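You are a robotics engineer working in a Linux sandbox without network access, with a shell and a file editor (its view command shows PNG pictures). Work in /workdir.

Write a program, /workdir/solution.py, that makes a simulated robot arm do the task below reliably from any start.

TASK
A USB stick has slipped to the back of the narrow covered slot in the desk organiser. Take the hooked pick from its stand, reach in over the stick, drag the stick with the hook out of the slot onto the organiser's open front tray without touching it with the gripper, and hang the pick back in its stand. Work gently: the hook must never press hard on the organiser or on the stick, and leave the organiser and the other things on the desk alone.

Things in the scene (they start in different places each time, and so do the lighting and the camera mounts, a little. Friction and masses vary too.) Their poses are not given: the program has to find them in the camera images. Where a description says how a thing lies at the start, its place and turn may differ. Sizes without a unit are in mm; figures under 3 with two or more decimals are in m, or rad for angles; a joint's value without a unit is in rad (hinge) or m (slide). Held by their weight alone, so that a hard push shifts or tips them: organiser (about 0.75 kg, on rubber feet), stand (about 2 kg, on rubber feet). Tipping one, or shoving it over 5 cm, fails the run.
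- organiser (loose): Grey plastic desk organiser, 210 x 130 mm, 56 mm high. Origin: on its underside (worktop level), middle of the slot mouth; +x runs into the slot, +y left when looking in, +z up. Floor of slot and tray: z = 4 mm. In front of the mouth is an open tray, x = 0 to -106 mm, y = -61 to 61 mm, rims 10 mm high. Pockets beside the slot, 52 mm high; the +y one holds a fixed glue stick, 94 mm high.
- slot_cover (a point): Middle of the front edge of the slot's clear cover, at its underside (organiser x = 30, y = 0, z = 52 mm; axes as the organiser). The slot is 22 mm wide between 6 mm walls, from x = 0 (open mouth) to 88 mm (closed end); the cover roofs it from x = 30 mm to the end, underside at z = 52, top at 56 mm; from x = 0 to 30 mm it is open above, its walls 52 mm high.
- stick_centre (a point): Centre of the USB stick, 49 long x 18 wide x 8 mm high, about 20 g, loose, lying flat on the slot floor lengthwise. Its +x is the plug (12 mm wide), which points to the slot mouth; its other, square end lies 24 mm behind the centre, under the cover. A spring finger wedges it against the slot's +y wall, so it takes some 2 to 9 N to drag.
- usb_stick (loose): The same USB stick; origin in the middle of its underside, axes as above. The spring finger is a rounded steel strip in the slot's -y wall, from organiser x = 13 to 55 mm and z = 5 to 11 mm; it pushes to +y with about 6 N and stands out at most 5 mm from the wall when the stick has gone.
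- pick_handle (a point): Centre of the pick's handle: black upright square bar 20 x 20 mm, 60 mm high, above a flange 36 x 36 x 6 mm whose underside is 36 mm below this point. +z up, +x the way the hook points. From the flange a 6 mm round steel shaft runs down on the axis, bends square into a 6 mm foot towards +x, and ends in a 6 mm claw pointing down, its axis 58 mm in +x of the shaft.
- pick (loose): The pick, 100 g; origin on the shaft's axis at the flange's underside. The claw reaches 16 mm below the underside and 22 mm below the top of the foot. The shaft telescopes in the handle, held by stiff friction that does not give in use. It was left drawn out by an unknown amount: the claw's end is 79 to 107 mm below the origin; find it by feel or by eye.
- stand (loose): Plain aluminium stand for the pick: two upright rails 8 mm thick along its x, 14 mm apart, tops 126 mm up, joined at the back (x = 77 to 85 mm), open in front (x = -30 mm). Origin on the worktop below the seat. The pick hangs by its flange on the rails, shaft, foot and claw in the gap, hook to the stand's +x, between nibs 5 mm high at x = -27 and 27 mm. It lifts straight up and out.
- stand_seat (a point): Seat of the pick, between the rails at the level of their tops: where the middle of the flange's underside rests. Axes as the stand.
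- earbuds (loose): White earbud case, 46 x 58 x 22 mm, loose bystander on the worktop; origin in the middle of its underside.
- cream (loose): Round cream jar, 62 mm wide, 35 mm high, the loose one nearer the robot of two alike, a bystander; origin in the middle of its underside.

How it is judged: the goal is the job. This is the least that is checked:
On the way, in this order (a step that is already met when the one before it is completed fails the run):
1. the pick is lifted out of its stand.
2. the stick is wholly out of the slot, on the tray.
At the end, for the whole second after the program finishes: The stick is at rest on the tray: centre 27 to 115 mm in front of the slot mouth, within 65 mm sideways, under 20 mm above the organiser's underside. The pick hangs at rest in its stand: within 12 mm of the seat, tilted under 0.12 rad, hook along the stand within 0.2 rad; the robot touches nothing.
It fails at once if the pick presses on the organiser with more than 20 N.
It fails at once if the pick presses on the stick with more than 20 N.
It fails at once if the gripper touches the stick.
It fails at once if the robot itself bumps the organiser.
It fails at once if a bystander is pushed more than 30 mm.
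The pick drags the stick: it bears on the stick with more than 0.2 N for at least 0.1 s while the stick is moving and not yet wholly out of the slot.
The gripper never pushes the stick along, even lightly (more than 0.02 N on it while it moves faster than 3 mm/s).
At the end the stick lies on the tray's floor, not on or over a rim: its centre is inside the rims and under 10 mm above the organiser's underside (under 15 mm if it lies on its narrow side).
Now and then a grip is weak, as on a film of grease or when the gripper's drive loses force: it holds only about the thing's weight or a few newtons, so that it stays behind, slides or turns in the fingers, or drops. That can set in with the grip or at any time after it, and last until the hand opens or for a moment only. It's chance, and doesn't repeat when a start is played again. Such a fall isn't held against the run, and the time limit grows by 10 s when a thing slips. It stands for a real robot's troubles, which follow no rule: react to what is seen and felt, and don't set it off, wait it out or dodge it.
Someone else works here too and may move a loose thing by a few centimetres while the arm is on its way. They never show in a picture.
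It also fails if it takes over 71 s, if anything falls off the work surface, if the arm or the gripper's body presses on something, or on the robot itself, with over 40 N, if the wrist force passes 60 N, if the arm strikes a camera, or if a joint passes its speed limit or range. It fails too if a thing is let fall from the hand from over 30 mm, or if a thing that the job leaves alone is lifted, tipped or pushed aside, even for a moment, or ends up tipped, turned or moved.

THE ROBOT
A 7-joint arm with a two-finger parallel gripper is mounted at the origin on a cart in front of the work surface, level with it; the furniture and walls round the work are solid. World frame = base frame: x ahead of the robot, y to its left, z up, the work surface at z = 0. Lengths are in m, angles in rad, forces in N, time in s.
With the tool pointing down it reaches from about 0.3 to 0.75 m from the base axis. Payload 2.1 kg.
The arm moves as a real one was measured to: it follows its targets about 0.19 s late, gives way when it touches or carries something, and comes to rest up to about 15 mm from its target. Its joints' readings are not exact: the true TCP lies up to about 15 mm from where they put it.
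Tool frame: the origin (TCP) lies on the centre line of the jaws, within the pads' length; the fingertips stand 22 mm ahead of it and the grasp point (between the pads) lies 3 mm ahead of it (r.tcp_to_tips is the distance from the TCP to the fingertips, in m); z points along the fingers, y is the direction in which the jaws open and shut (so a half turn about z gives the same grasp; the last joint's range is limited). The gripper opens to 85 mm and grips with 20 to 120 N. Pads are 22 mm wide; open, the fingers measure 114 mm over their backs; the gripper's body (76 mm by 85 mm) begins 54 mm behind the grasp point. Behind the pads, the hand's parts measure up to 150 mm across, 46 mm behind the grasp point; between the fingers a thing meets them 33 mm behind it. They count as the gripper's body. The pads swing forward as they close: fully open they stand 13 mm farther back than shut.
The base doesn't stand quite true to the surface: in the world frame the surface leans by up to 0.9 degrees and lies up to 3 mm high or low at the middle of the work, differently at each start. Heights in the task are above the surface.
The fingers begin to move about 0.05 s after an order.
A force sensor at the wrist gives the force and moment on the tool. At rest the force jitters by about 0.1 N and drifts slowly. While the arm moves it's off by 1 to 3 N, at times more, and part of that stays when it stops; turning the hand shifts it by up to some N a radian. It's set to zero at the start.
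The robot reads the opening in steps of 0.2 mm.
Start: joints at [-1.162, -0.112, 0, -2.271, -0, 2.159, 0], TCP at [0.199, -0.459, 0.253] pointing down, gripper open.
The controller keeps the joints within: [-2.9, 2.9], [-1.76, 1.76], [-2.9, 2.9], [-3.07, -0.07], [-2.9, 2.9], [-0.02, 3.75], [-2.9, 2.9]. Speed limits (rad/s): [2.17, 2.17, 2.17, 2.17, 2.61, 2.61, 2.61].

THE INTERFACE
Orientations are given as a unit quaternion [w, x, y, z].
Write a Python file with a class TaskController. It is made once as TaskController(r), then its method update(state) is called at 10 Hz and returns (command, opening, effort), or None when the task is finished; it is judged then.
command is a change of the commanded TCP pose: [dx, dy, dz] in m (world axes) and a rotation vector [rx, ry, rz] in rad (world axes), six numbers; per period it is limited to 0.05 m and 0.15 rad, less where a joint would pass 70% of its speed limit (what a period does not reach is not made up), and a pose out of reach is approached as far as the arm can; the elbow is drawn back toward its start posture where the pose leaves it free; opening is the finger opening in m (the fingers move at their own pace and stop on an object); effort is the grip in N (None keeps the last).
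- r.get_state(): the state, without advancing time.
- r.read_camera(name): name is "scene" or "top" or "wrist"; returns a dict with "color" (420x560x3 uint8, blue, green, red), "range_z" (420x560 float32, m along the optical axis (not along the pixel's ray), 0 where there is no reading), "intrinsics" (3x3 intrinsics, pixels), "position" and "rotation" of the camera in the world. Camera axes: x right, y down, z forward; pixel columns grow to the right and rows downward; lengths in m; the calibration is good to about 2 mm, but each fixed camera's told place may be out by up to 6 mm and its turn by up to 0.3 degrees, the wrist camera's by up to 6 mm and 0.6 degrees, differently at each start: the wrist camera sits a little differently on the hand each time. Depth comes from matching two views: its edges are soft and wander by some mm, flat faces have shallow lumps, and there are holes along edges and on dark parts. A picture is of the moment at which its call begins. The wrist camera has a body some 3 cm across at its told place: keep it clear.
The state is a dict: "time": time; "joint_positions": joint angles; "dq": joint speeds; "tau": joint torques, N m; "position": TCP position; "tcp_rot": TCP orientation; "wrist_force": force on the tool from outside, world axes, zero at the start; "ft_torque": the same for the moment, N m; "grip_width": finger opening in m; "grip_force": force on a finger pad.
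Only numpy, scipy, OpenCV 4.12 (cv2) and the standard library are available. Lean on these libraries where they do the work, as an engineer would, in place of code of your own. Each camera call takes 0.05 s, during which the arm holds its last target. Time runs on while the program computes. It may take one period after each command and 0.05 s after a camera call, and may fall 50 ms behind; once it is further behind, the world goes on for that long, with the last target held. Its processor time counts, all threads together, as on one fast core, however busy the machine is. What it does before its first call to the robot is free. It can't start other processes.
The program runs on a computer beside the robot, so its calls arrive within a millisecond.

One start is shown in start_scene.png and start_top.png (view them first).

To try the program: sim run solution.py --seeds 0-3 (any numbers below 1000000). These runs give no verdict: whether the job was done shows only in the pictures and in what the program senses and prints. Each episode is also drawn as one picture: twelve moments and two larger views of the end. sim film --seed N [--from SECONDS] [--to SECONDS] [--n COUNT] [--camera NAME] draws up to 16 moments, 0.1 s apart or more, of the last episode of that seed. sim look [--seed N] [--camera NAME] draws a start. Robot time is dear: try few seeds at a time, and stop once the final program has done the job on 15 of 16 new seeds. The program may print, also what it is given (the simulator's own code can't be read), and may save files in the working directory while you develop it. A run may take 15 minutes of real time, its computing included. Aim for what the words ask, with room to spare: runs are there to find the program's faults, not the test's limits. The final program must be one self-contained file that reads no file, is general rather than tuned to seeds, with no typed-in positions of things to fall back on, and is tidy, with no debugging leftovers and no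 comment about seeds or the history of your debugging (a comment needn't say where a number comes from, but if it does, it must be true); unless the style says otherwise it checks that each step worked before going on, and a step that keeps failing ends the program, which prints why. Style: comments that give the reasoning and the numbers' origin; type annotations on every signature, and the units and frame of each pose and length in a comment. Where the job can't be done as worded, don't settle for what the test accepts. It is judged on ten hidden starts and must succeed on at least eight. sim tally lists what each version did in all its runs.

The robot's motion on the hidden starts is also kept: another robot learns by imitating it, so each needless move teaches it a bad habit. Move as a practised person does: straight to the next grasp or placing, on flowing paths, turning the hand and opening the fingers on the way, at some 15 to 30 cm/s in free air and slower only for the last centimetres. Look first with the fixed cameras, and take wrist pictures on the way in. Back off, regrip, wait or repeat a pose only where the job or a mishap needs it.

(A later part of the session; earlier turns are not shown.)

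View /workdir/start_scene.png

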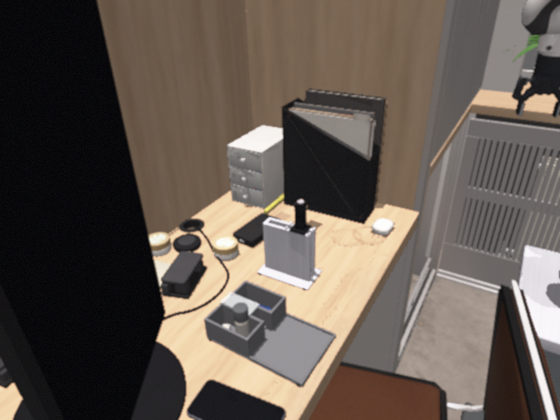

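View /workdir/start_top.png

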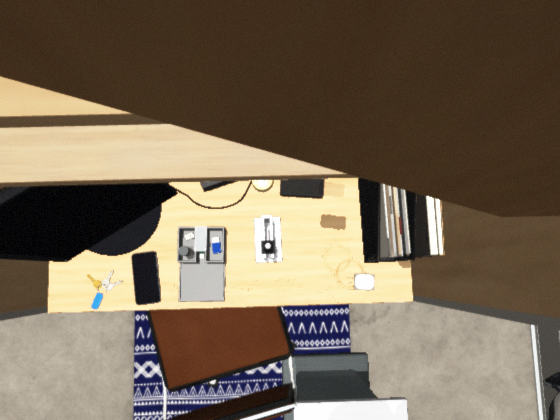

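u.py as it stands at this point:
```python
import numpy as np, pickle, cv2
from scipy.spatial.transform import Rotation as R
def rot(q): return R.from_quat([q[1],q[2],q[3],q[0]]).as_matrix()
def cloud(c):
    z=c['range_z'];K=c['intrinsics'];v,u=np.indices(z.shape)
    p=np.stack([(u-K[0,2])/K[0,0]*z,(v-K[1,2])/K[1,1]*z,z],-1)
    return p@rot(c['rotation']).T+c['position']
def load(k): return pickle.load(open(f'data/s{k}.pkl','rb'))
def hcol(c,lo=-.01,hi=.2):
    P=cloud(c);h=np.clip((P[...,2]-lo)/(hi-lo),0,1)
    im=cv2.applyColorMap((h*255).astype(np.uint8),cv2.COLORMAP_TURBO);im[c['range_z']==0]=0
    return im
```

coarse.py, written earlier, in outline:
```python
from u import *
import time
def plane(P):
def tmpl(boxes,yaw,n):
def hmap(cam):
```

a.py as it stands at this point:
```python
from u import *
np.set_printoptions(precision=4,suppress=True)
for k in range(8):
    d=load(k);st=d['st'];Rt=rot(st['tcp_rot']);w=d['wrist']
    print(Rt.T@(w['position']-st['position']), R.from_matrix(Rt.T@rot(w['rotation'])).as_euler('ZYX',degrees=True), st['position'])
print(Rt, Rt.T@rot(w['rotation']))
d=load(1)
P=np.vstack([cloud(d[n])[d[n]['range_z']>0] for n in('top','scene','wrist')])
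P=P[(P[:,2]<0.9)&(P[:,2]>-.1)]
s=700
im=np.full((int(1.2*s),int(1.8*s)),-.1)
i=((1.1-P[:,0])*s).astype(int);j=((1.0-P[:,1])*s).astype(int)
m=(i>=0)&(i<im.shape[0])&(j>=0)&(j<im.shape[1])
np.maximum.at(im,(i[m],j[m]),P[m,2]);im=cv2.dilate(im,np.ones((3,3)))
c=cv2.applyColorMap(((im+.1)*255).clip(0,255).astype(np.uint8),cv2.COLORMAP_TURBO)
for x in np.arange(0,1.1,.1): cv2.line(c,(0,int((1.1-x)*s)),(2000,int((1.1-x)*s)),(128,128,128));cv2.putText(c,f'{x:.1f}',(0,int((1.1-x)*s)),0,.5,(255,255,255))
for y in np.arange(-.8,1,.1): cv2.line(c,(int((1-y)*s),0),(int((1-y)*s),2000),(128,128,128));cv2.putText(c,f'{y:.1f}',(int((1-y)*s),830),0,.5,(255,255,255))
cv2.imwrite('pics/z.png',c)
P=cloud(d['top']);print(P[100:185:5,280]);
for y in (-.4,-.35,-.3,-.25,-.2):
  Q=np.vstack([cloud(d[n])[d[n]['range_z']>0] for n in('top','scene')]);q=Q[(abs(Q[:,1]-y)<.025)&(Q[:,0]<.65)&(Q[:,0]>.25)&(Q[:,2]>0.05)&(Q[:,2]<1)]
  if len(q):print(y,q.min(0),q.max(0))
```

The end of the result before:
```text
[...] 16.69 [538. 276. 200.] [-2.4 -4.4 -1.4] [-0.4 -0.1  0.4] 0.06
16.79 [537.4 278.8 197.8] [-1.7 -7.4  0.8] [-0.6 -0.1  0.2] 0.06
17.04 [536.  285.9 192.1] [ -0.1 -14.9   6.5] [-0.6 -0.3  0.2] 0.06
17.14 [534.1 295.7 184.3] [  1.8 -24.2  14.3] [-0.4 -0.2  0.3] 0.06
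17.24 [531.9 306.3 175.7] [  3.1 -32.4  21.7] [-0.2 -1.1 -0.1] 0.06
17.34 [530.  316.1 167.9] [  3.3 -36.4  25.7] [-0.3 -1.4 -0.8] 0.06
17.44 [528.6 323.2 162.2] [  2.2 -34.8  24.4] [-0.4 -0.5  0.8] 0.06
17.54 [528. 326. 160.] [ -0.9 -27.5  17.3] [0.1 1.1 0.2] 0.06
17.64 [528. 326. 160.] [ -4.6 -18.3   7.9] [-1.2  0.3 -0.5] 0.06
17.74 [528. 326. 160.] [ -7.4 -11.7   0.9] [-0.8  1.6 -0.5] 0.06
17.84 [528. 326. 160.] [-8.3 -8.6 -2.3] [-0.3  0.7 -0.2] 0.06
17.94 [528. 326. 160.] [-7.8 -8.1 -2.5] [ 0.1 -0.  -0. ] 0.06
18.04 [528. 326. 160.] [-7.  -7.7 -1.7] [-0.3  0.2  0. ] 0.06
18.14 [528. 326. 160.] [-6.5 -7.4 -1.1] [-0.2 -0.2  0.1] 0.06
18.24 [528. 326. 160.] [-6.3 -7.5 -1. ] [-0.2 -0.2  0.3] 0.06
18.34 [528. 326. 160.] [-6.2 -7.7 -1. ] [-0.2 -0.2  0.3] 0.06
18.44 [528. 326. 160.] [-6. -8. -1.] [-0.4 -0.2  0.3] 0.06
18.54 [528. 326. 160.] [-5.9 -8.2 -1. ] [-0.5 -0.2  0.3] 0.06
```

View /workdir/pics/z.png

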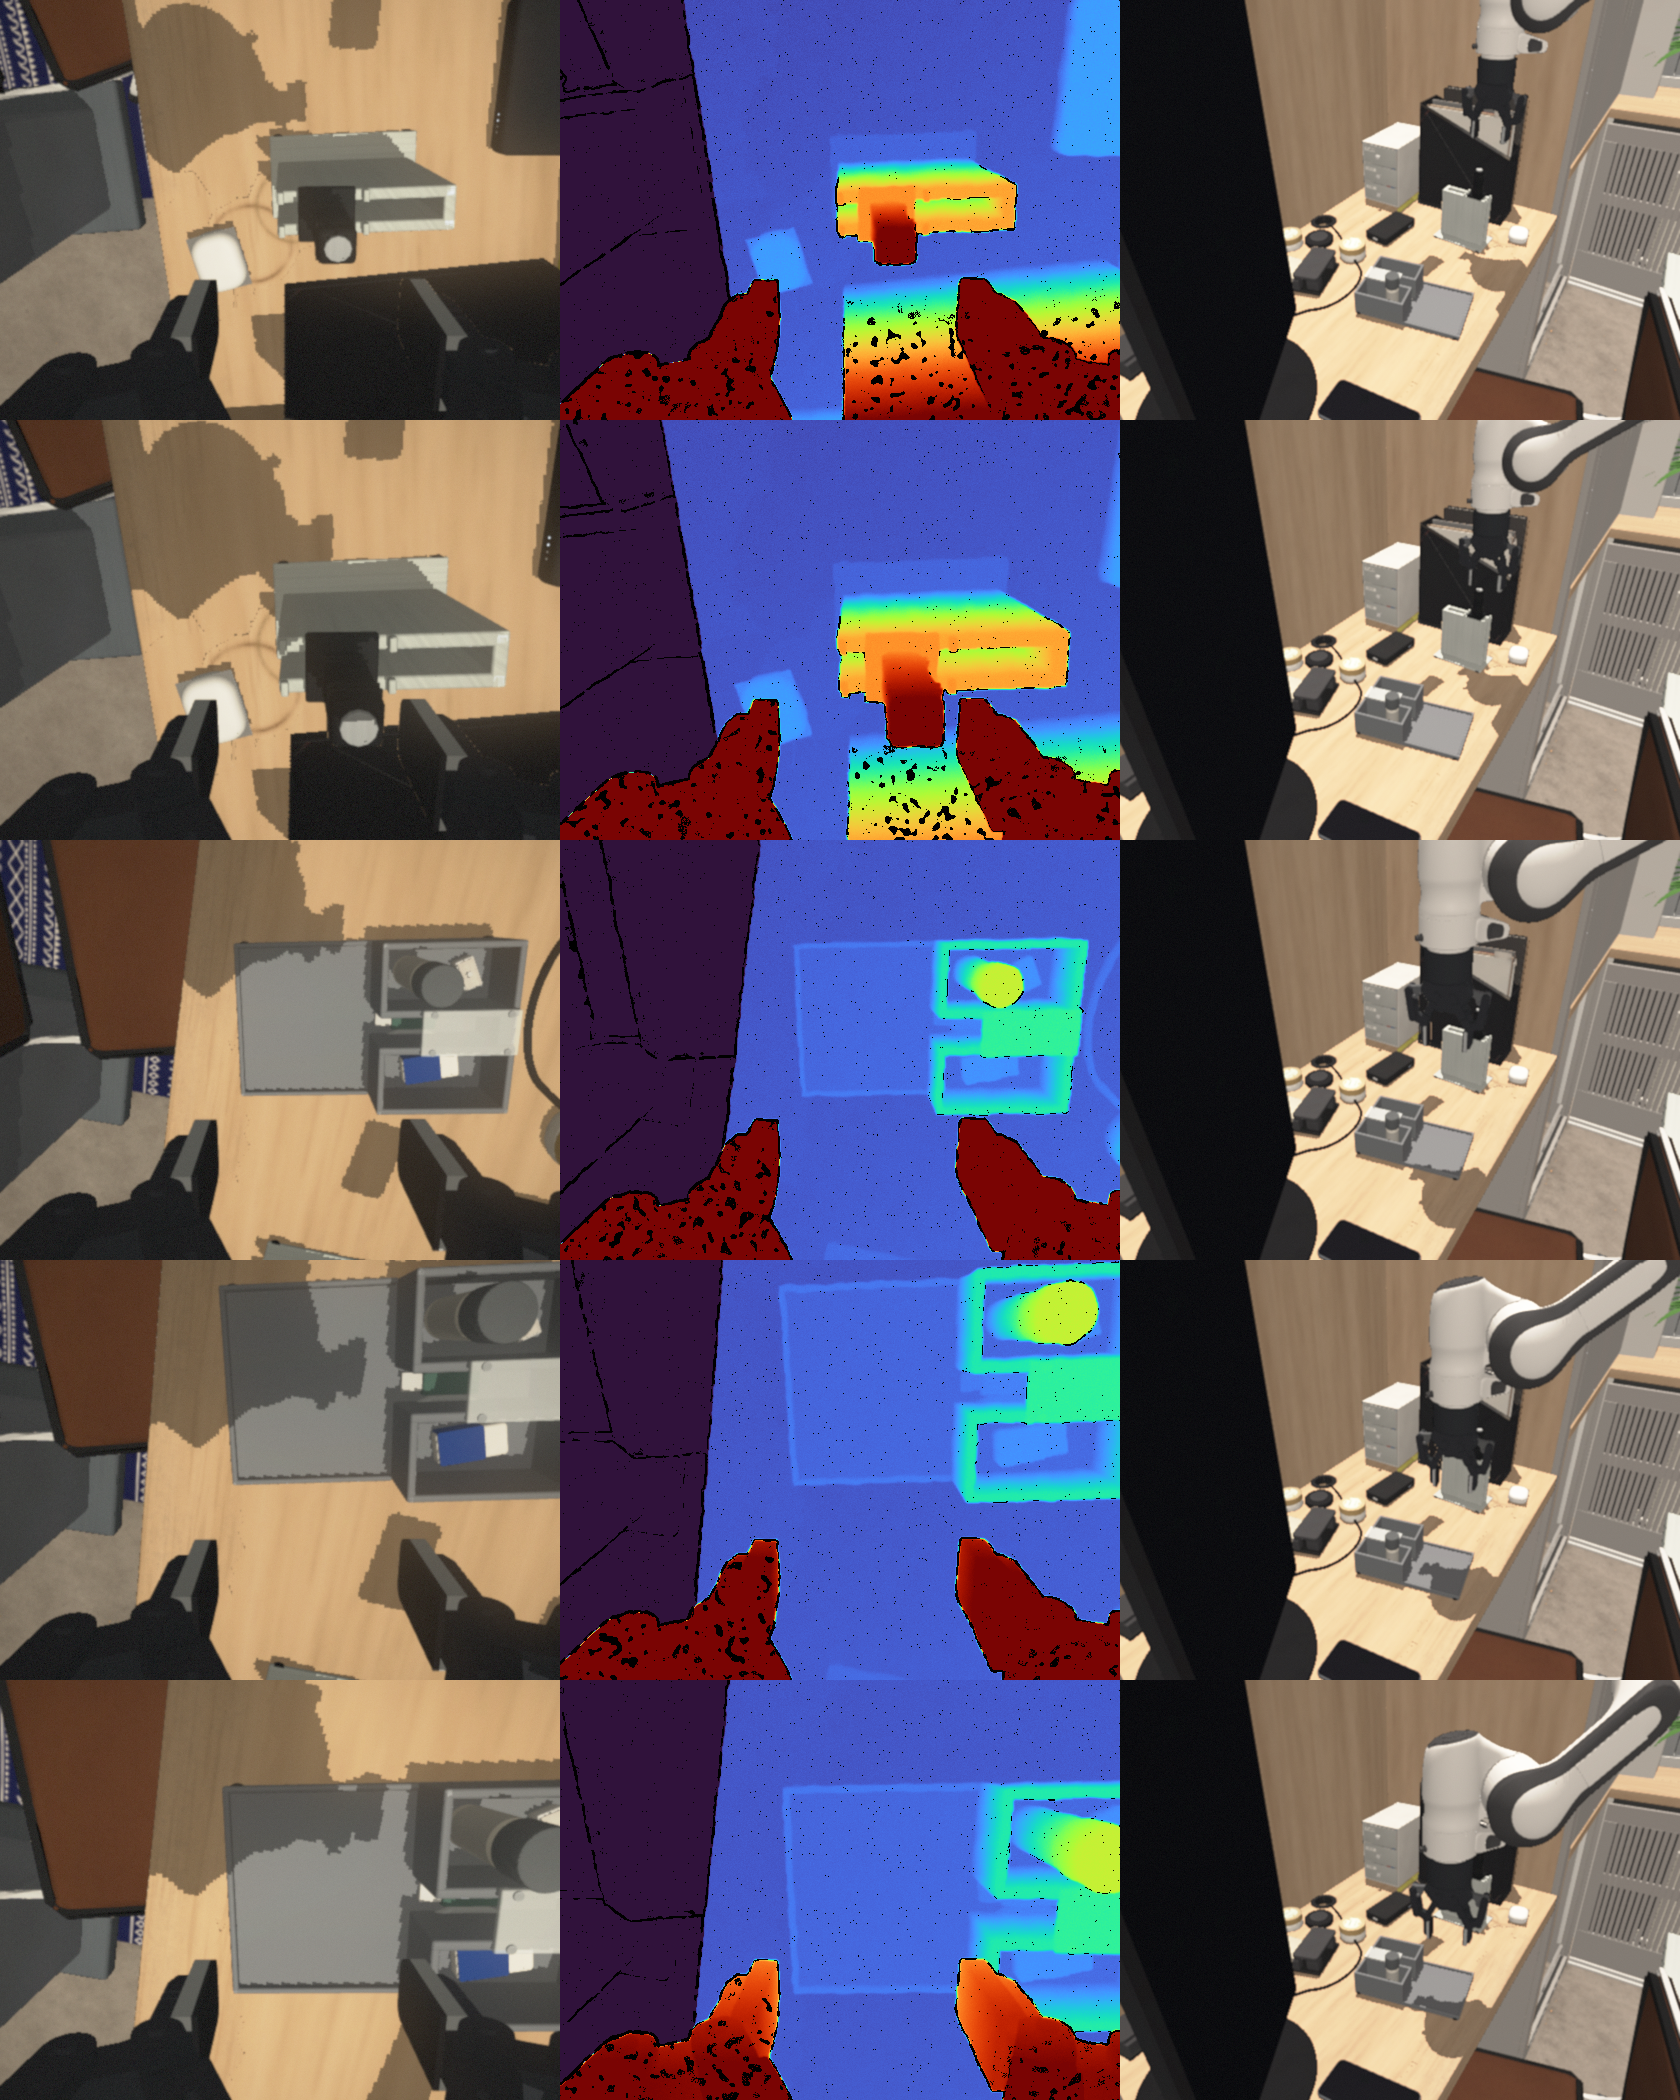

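```bash
cd /workdir; cat > fit.py <<'E'
from u import *
from coarse import plane
from scipy.optimize import least_squares
np.set_printoptions(precision=4,suppress=True,linewidth=200)
def sdf(P,B):
    c=(B[:,::2]+B[:,1::2])/2;h=(B[:,1::2]-B[:,::2])/2
    q=abs(P[:,None]-c)-h
    return (np.linalg.norm(np.maximum(q,0),axis=2)+np.minimum(q.max(2),0)).min(1)
ORG=np.array([(0,100,-65,-59,0,52),(0,100,59,65,0,52),(0,100,-17,-11,0,52),(0,100,11,17,0,52),(0,6,11,65,0,52),(0,6,-65,-11,0,52),(94,100,-65,65,0,52),(30,94,-17,17,52,56),(-110,100,-65,65,0,4)])/1000
STD=np.array([(-30,85,-15,-7,0,126),(-30,85,7,15,0,126),(77,85,-15,15,0,126),(-18,18,-18,18,126,132),(-10,10,-10,10,132,192)])/1000
def fit(cam,B,x,y,yaw,zmin):
    P=cloud(cam)[cam['range_z']>0];P=P[np.hypot(P[:,0]-x,P[:,1]-y)<.2];c=plane(P[abs(P[:,2])<.03][::5]);print('plane',c)
    n=np.r_[-c[:2],1];n/=np.linalg.norm(n);R0=R.align_vectors([n],[[0,0,1]])[0].as_matrix()
    Q=(P-[x,y,c@[x,y,1]])@R0
    def loc(v,Q): return (Q-[v[0],v[1],0])@R.from_euler('z',v[2]).as_matrix()
    v=np.r_[0,0,yaw];S=Q[(Q[:,2]>zmin)][::10]
    for s in(.02,.006,.003):
        T=S[abs(sdf(loc(v,S),B))<s]
        v=least_squares(lambda v:sdf(loc(v,T),B),v,loss='soft_l1',f_scale=.001).x
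    print(v+[x,y,0]);return loc(v,Q)
def ortho(L,a,b,col,ra,rb,rc,s=4000):
    im=np.full((int((rb[1]-rb[0])*s),int((ra[1]-ra[0])*s)),-9.);j=((L[:,a]-ra[0])*s).astype(int);i=((rb[1]-L[:,b])*s).astype(int)
    m=(i>=0)&(i<im.shape[0])&(j>=0)&(j<im.shape[1]);np.maximum.at(im,(i[m],j[m]),L[m,col]);im=cv2.dilate(im,np.ones((2,2)))
    c=cv2.applyColorMap(((im-rc[0])/(rc[1]-rc[0])*255).clip(0,255).astype(np.uint8),cv2.COLORMAP_TURBO);c[im==-9]=0
    for x in np.arange(np.ceil(ra[0]*100),ra[1]*100):
        X=int((x/100-ra[0])*s);c[::4,min(X,c.shape[1]-1)]=255;cv2.putText(c,f'{x*10:.0f}',(X,12),0,.35,(255,255,255))
    for y in np.arange(np.ceil(rb[0]*100),rb[1]*100):
        Y=int((rb[1]-y/100)*s);c[min(Y,c.shape[0]-1),::4]=255;cv2.putText(c,f'{y*10:.0f}',(0,Y),0,.35,(255,255,255))
    return c
if __name__=='__main__':
    log,pics=pickle.load(open('data/e0.pkl','rb'))
    Ls=[fit(pics[i]['wrist'],STD,.566,.054,-.087,.05) for i in(0,1)]
    Lo=[fit(pics[i]['wrist'],ORG,.578,.326,.17,.02) for i in(2,3,4)]
    fit(pics[0]['top'],ORG,.578,.326,.17,.02);fit(pics[0]['scene'],ORG,.578,.326,.17,.02);fit(pics[3]['top'],STD,.566,.054,-.087,.05)
    L=Ls[1];L=L[(abs(L[:,1])<.05)&(L[:,2]<.205)]
    A=[ortho(L,0,1,2,(-.08,.14),(-.08,.08),(.1,.2)),ortho(L,0,2,1,(-.08,.14),(.05,.21),(-.02,.02))]
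    B=[ortho(np.vstack(Lo[:2]),0,1,2,(-.115,.105),(-.08,.08),(0,.06)),ortho(Lo[1][abs(Lo[1][:,1])<.005],0,2,1,(-.115,.105),(-.01,.15),(-.01,.01))]
    cv2.imwrite('pics/z.png',np.vstack([np.hstack(A),np.hstack(B)]))
E
python3 fit.py
```

View /workdir/pics/z.png

```text
plane [ 0.0062 -0.0173  0.0076]
[ 0.5757  0.0373 -0.04  ]
plane [ 0.0063 -0.016   0.0075]
[ 0.5765  0.0471 -0.0375]
plane [ 0.009  -0.0055  0.0082]
[0.5833 0.3156 0.2   ]
plane [0.0126 0.0212 0.0004]
[0.5868 0.3183 0.2049]
plane [ 0.0113 -0.0051  0.0075]
[0.5788 0.3237 0.1965]
plane [-0.0148  0.0022  0.0083]
[0.5785 0.3243 0.177 ]
plane [-0.0107  0.0006  0.0029]
[0.581  0.3237 0.204 ]
plane [-0.0155  0.0014  0.0076]
[ 0.564   0.0553 -0.1143]
Traceback (most recent call last):
  File "/workdir/fit.py", line 38, in <module>
    cv2.imwrite('pics/z.png',np.vstack([np.hstack(A),np.hstack(B)]))
                                        ~~~~~~~~~^^^
ValueError: all the input array dimensions except for the concatenation axis must match exactly, but along dimension 0, the array at index 0 has size 640 and the array at index 1 has size 639
```

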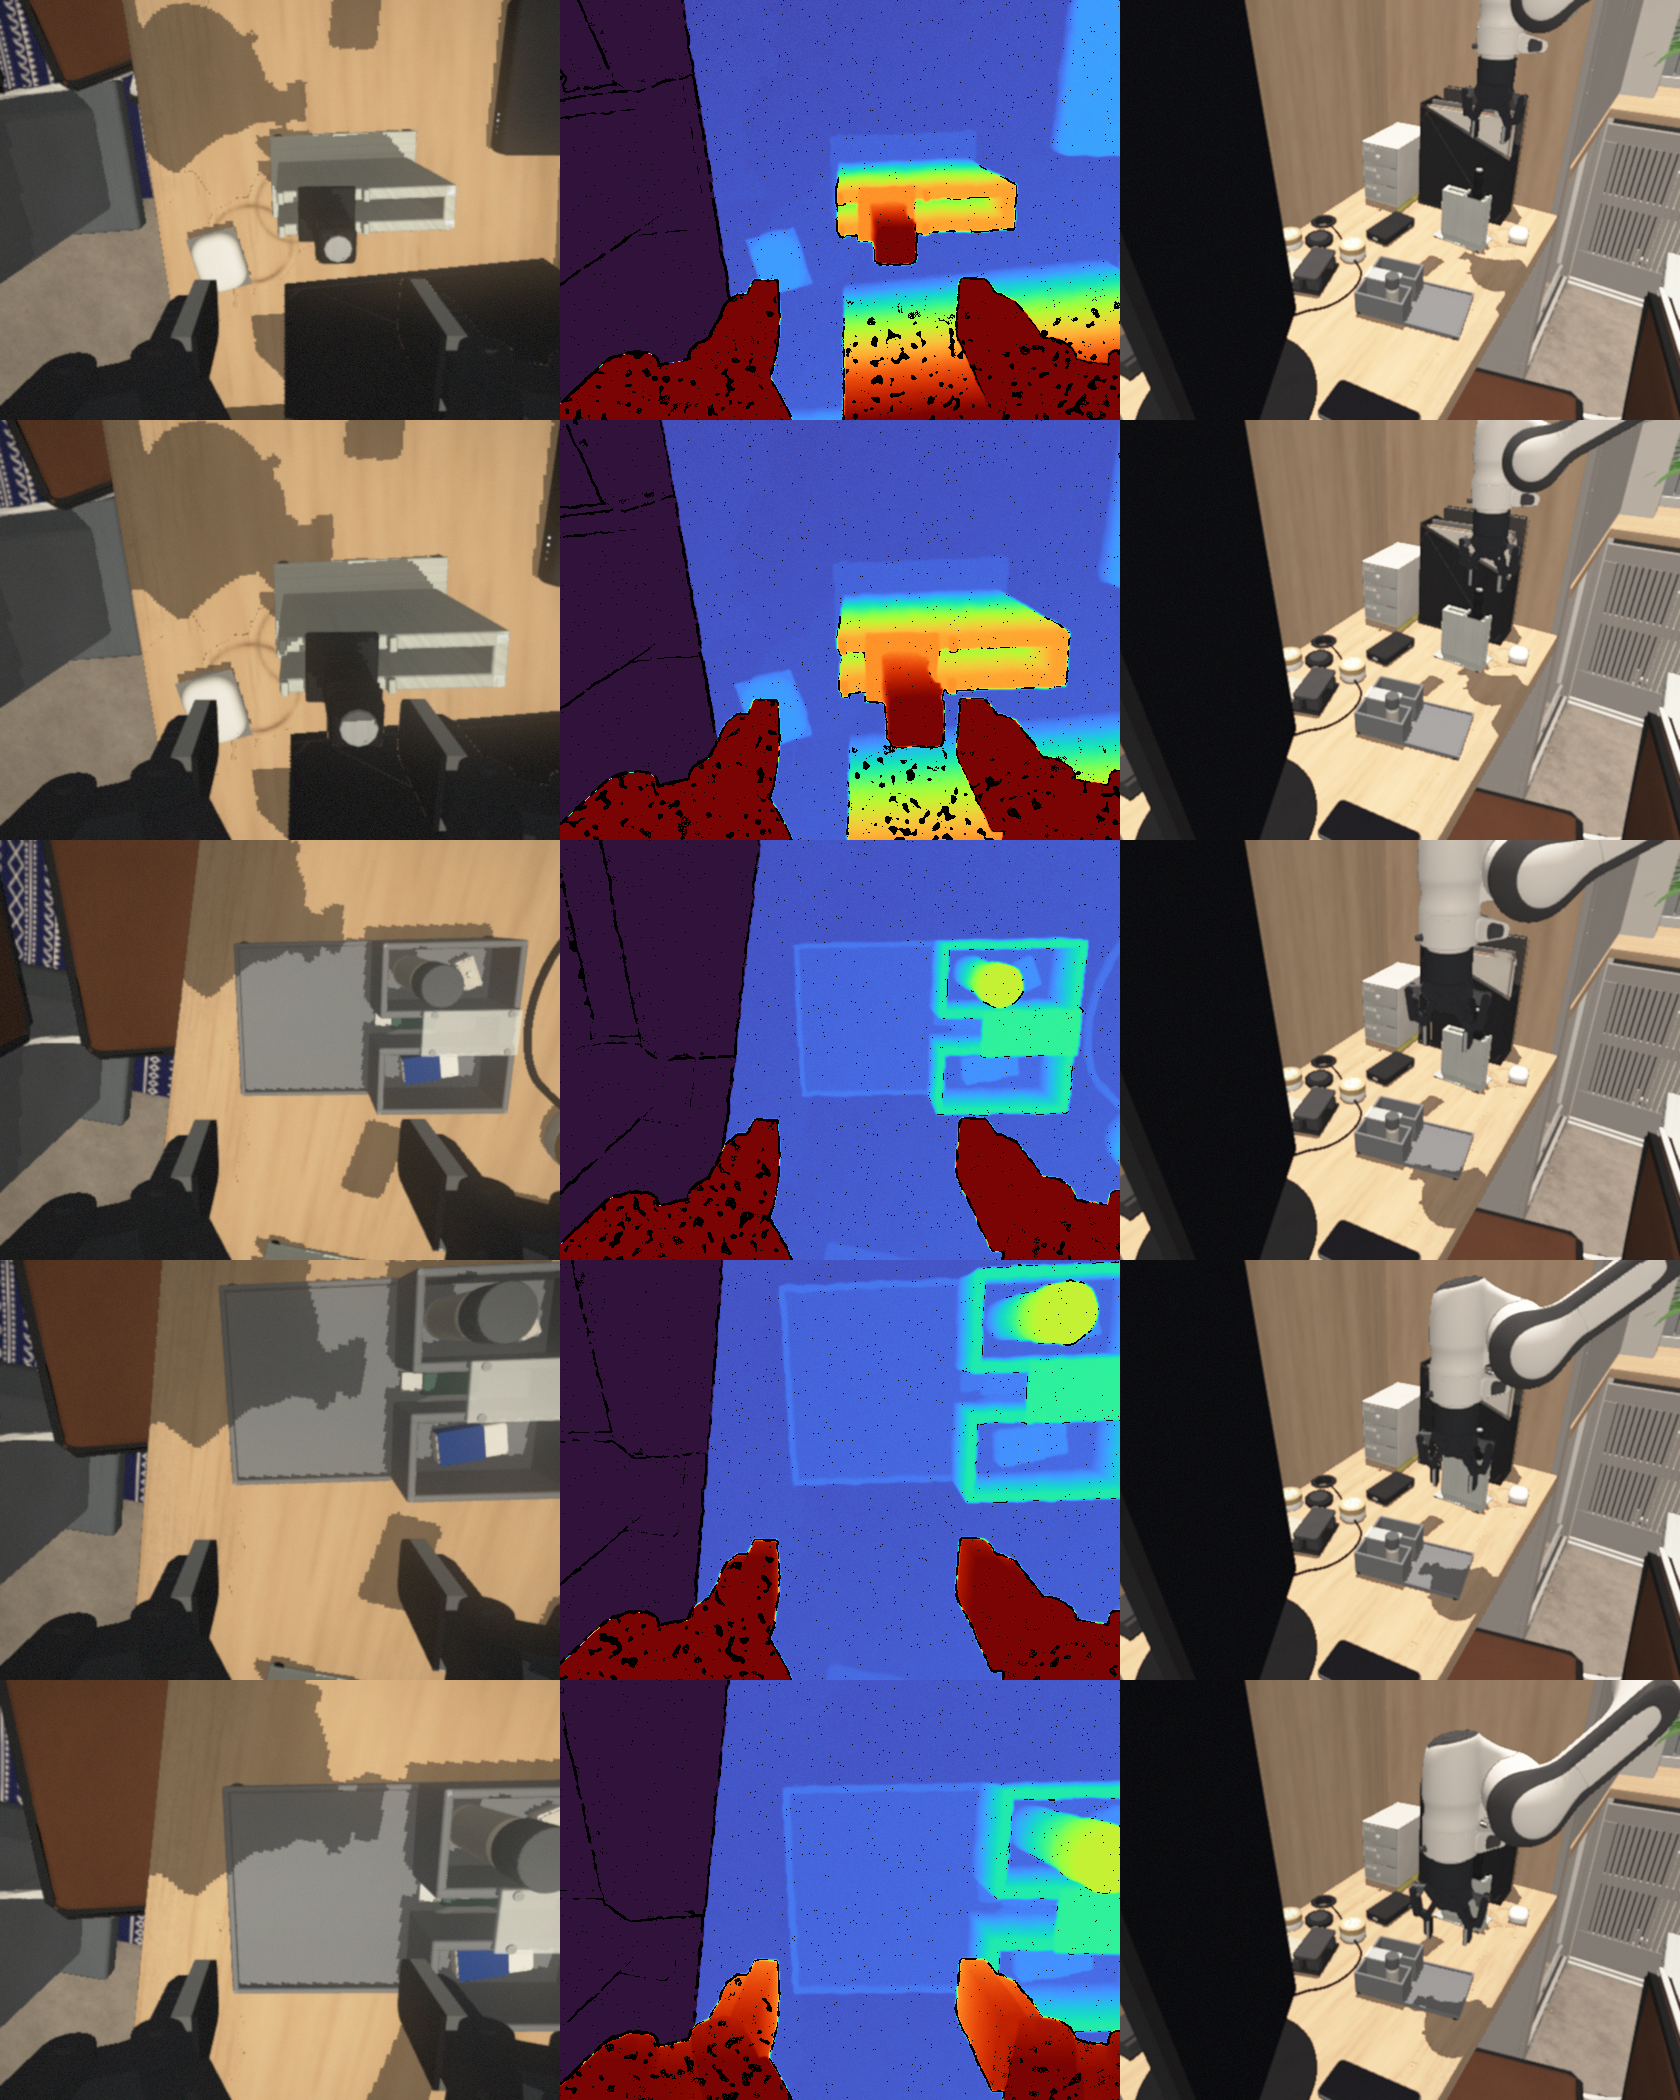

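```bash
cd /workdir; sed -i 's/np.full((int((rb\[1\]-rb\[0\])\*s),int((ra\[1\]-ra\[0\])\*s))/np.full((round((rb[1]-rb[0])*s),round((ra[1]-ra[0])*s))/' fit.py; sed -i 's/STD,.566,.054,-.087,.05) for/STD,.576,.050,-.04,.05) for/' fit.py; python3 fit.py
```

View /workdir/pics/z.png

```text
plane [ 0.0063 -0.0173  0.0076]
[ 0.5757  0.0373 -0.0403]
plane [ 0.0064 -0.016   0.0075]
[ 0.5755  0.0392 -0.0357]
plane [ 0.009  -0.0055  0.0082]
[0.5833 0.3156 0.2   ]
plane [0.0126 0.0212 0.0004]
[0.5868 0.3183 0.2049]
plane [ 0.0113 -0.0051  0.0075]
[0.5788 0.3237 0.1965]
plane [-0.0148  0.0022  0.0083]
[0.5785 0.3243 0.177 ]
plane [-0.0107  0.0006  0.0029]
[0.581  0.3237 0.204 ]
plane [-0.0155  0.0014  0.0076]
[ 0.564   0.0553 -0.1143]
```

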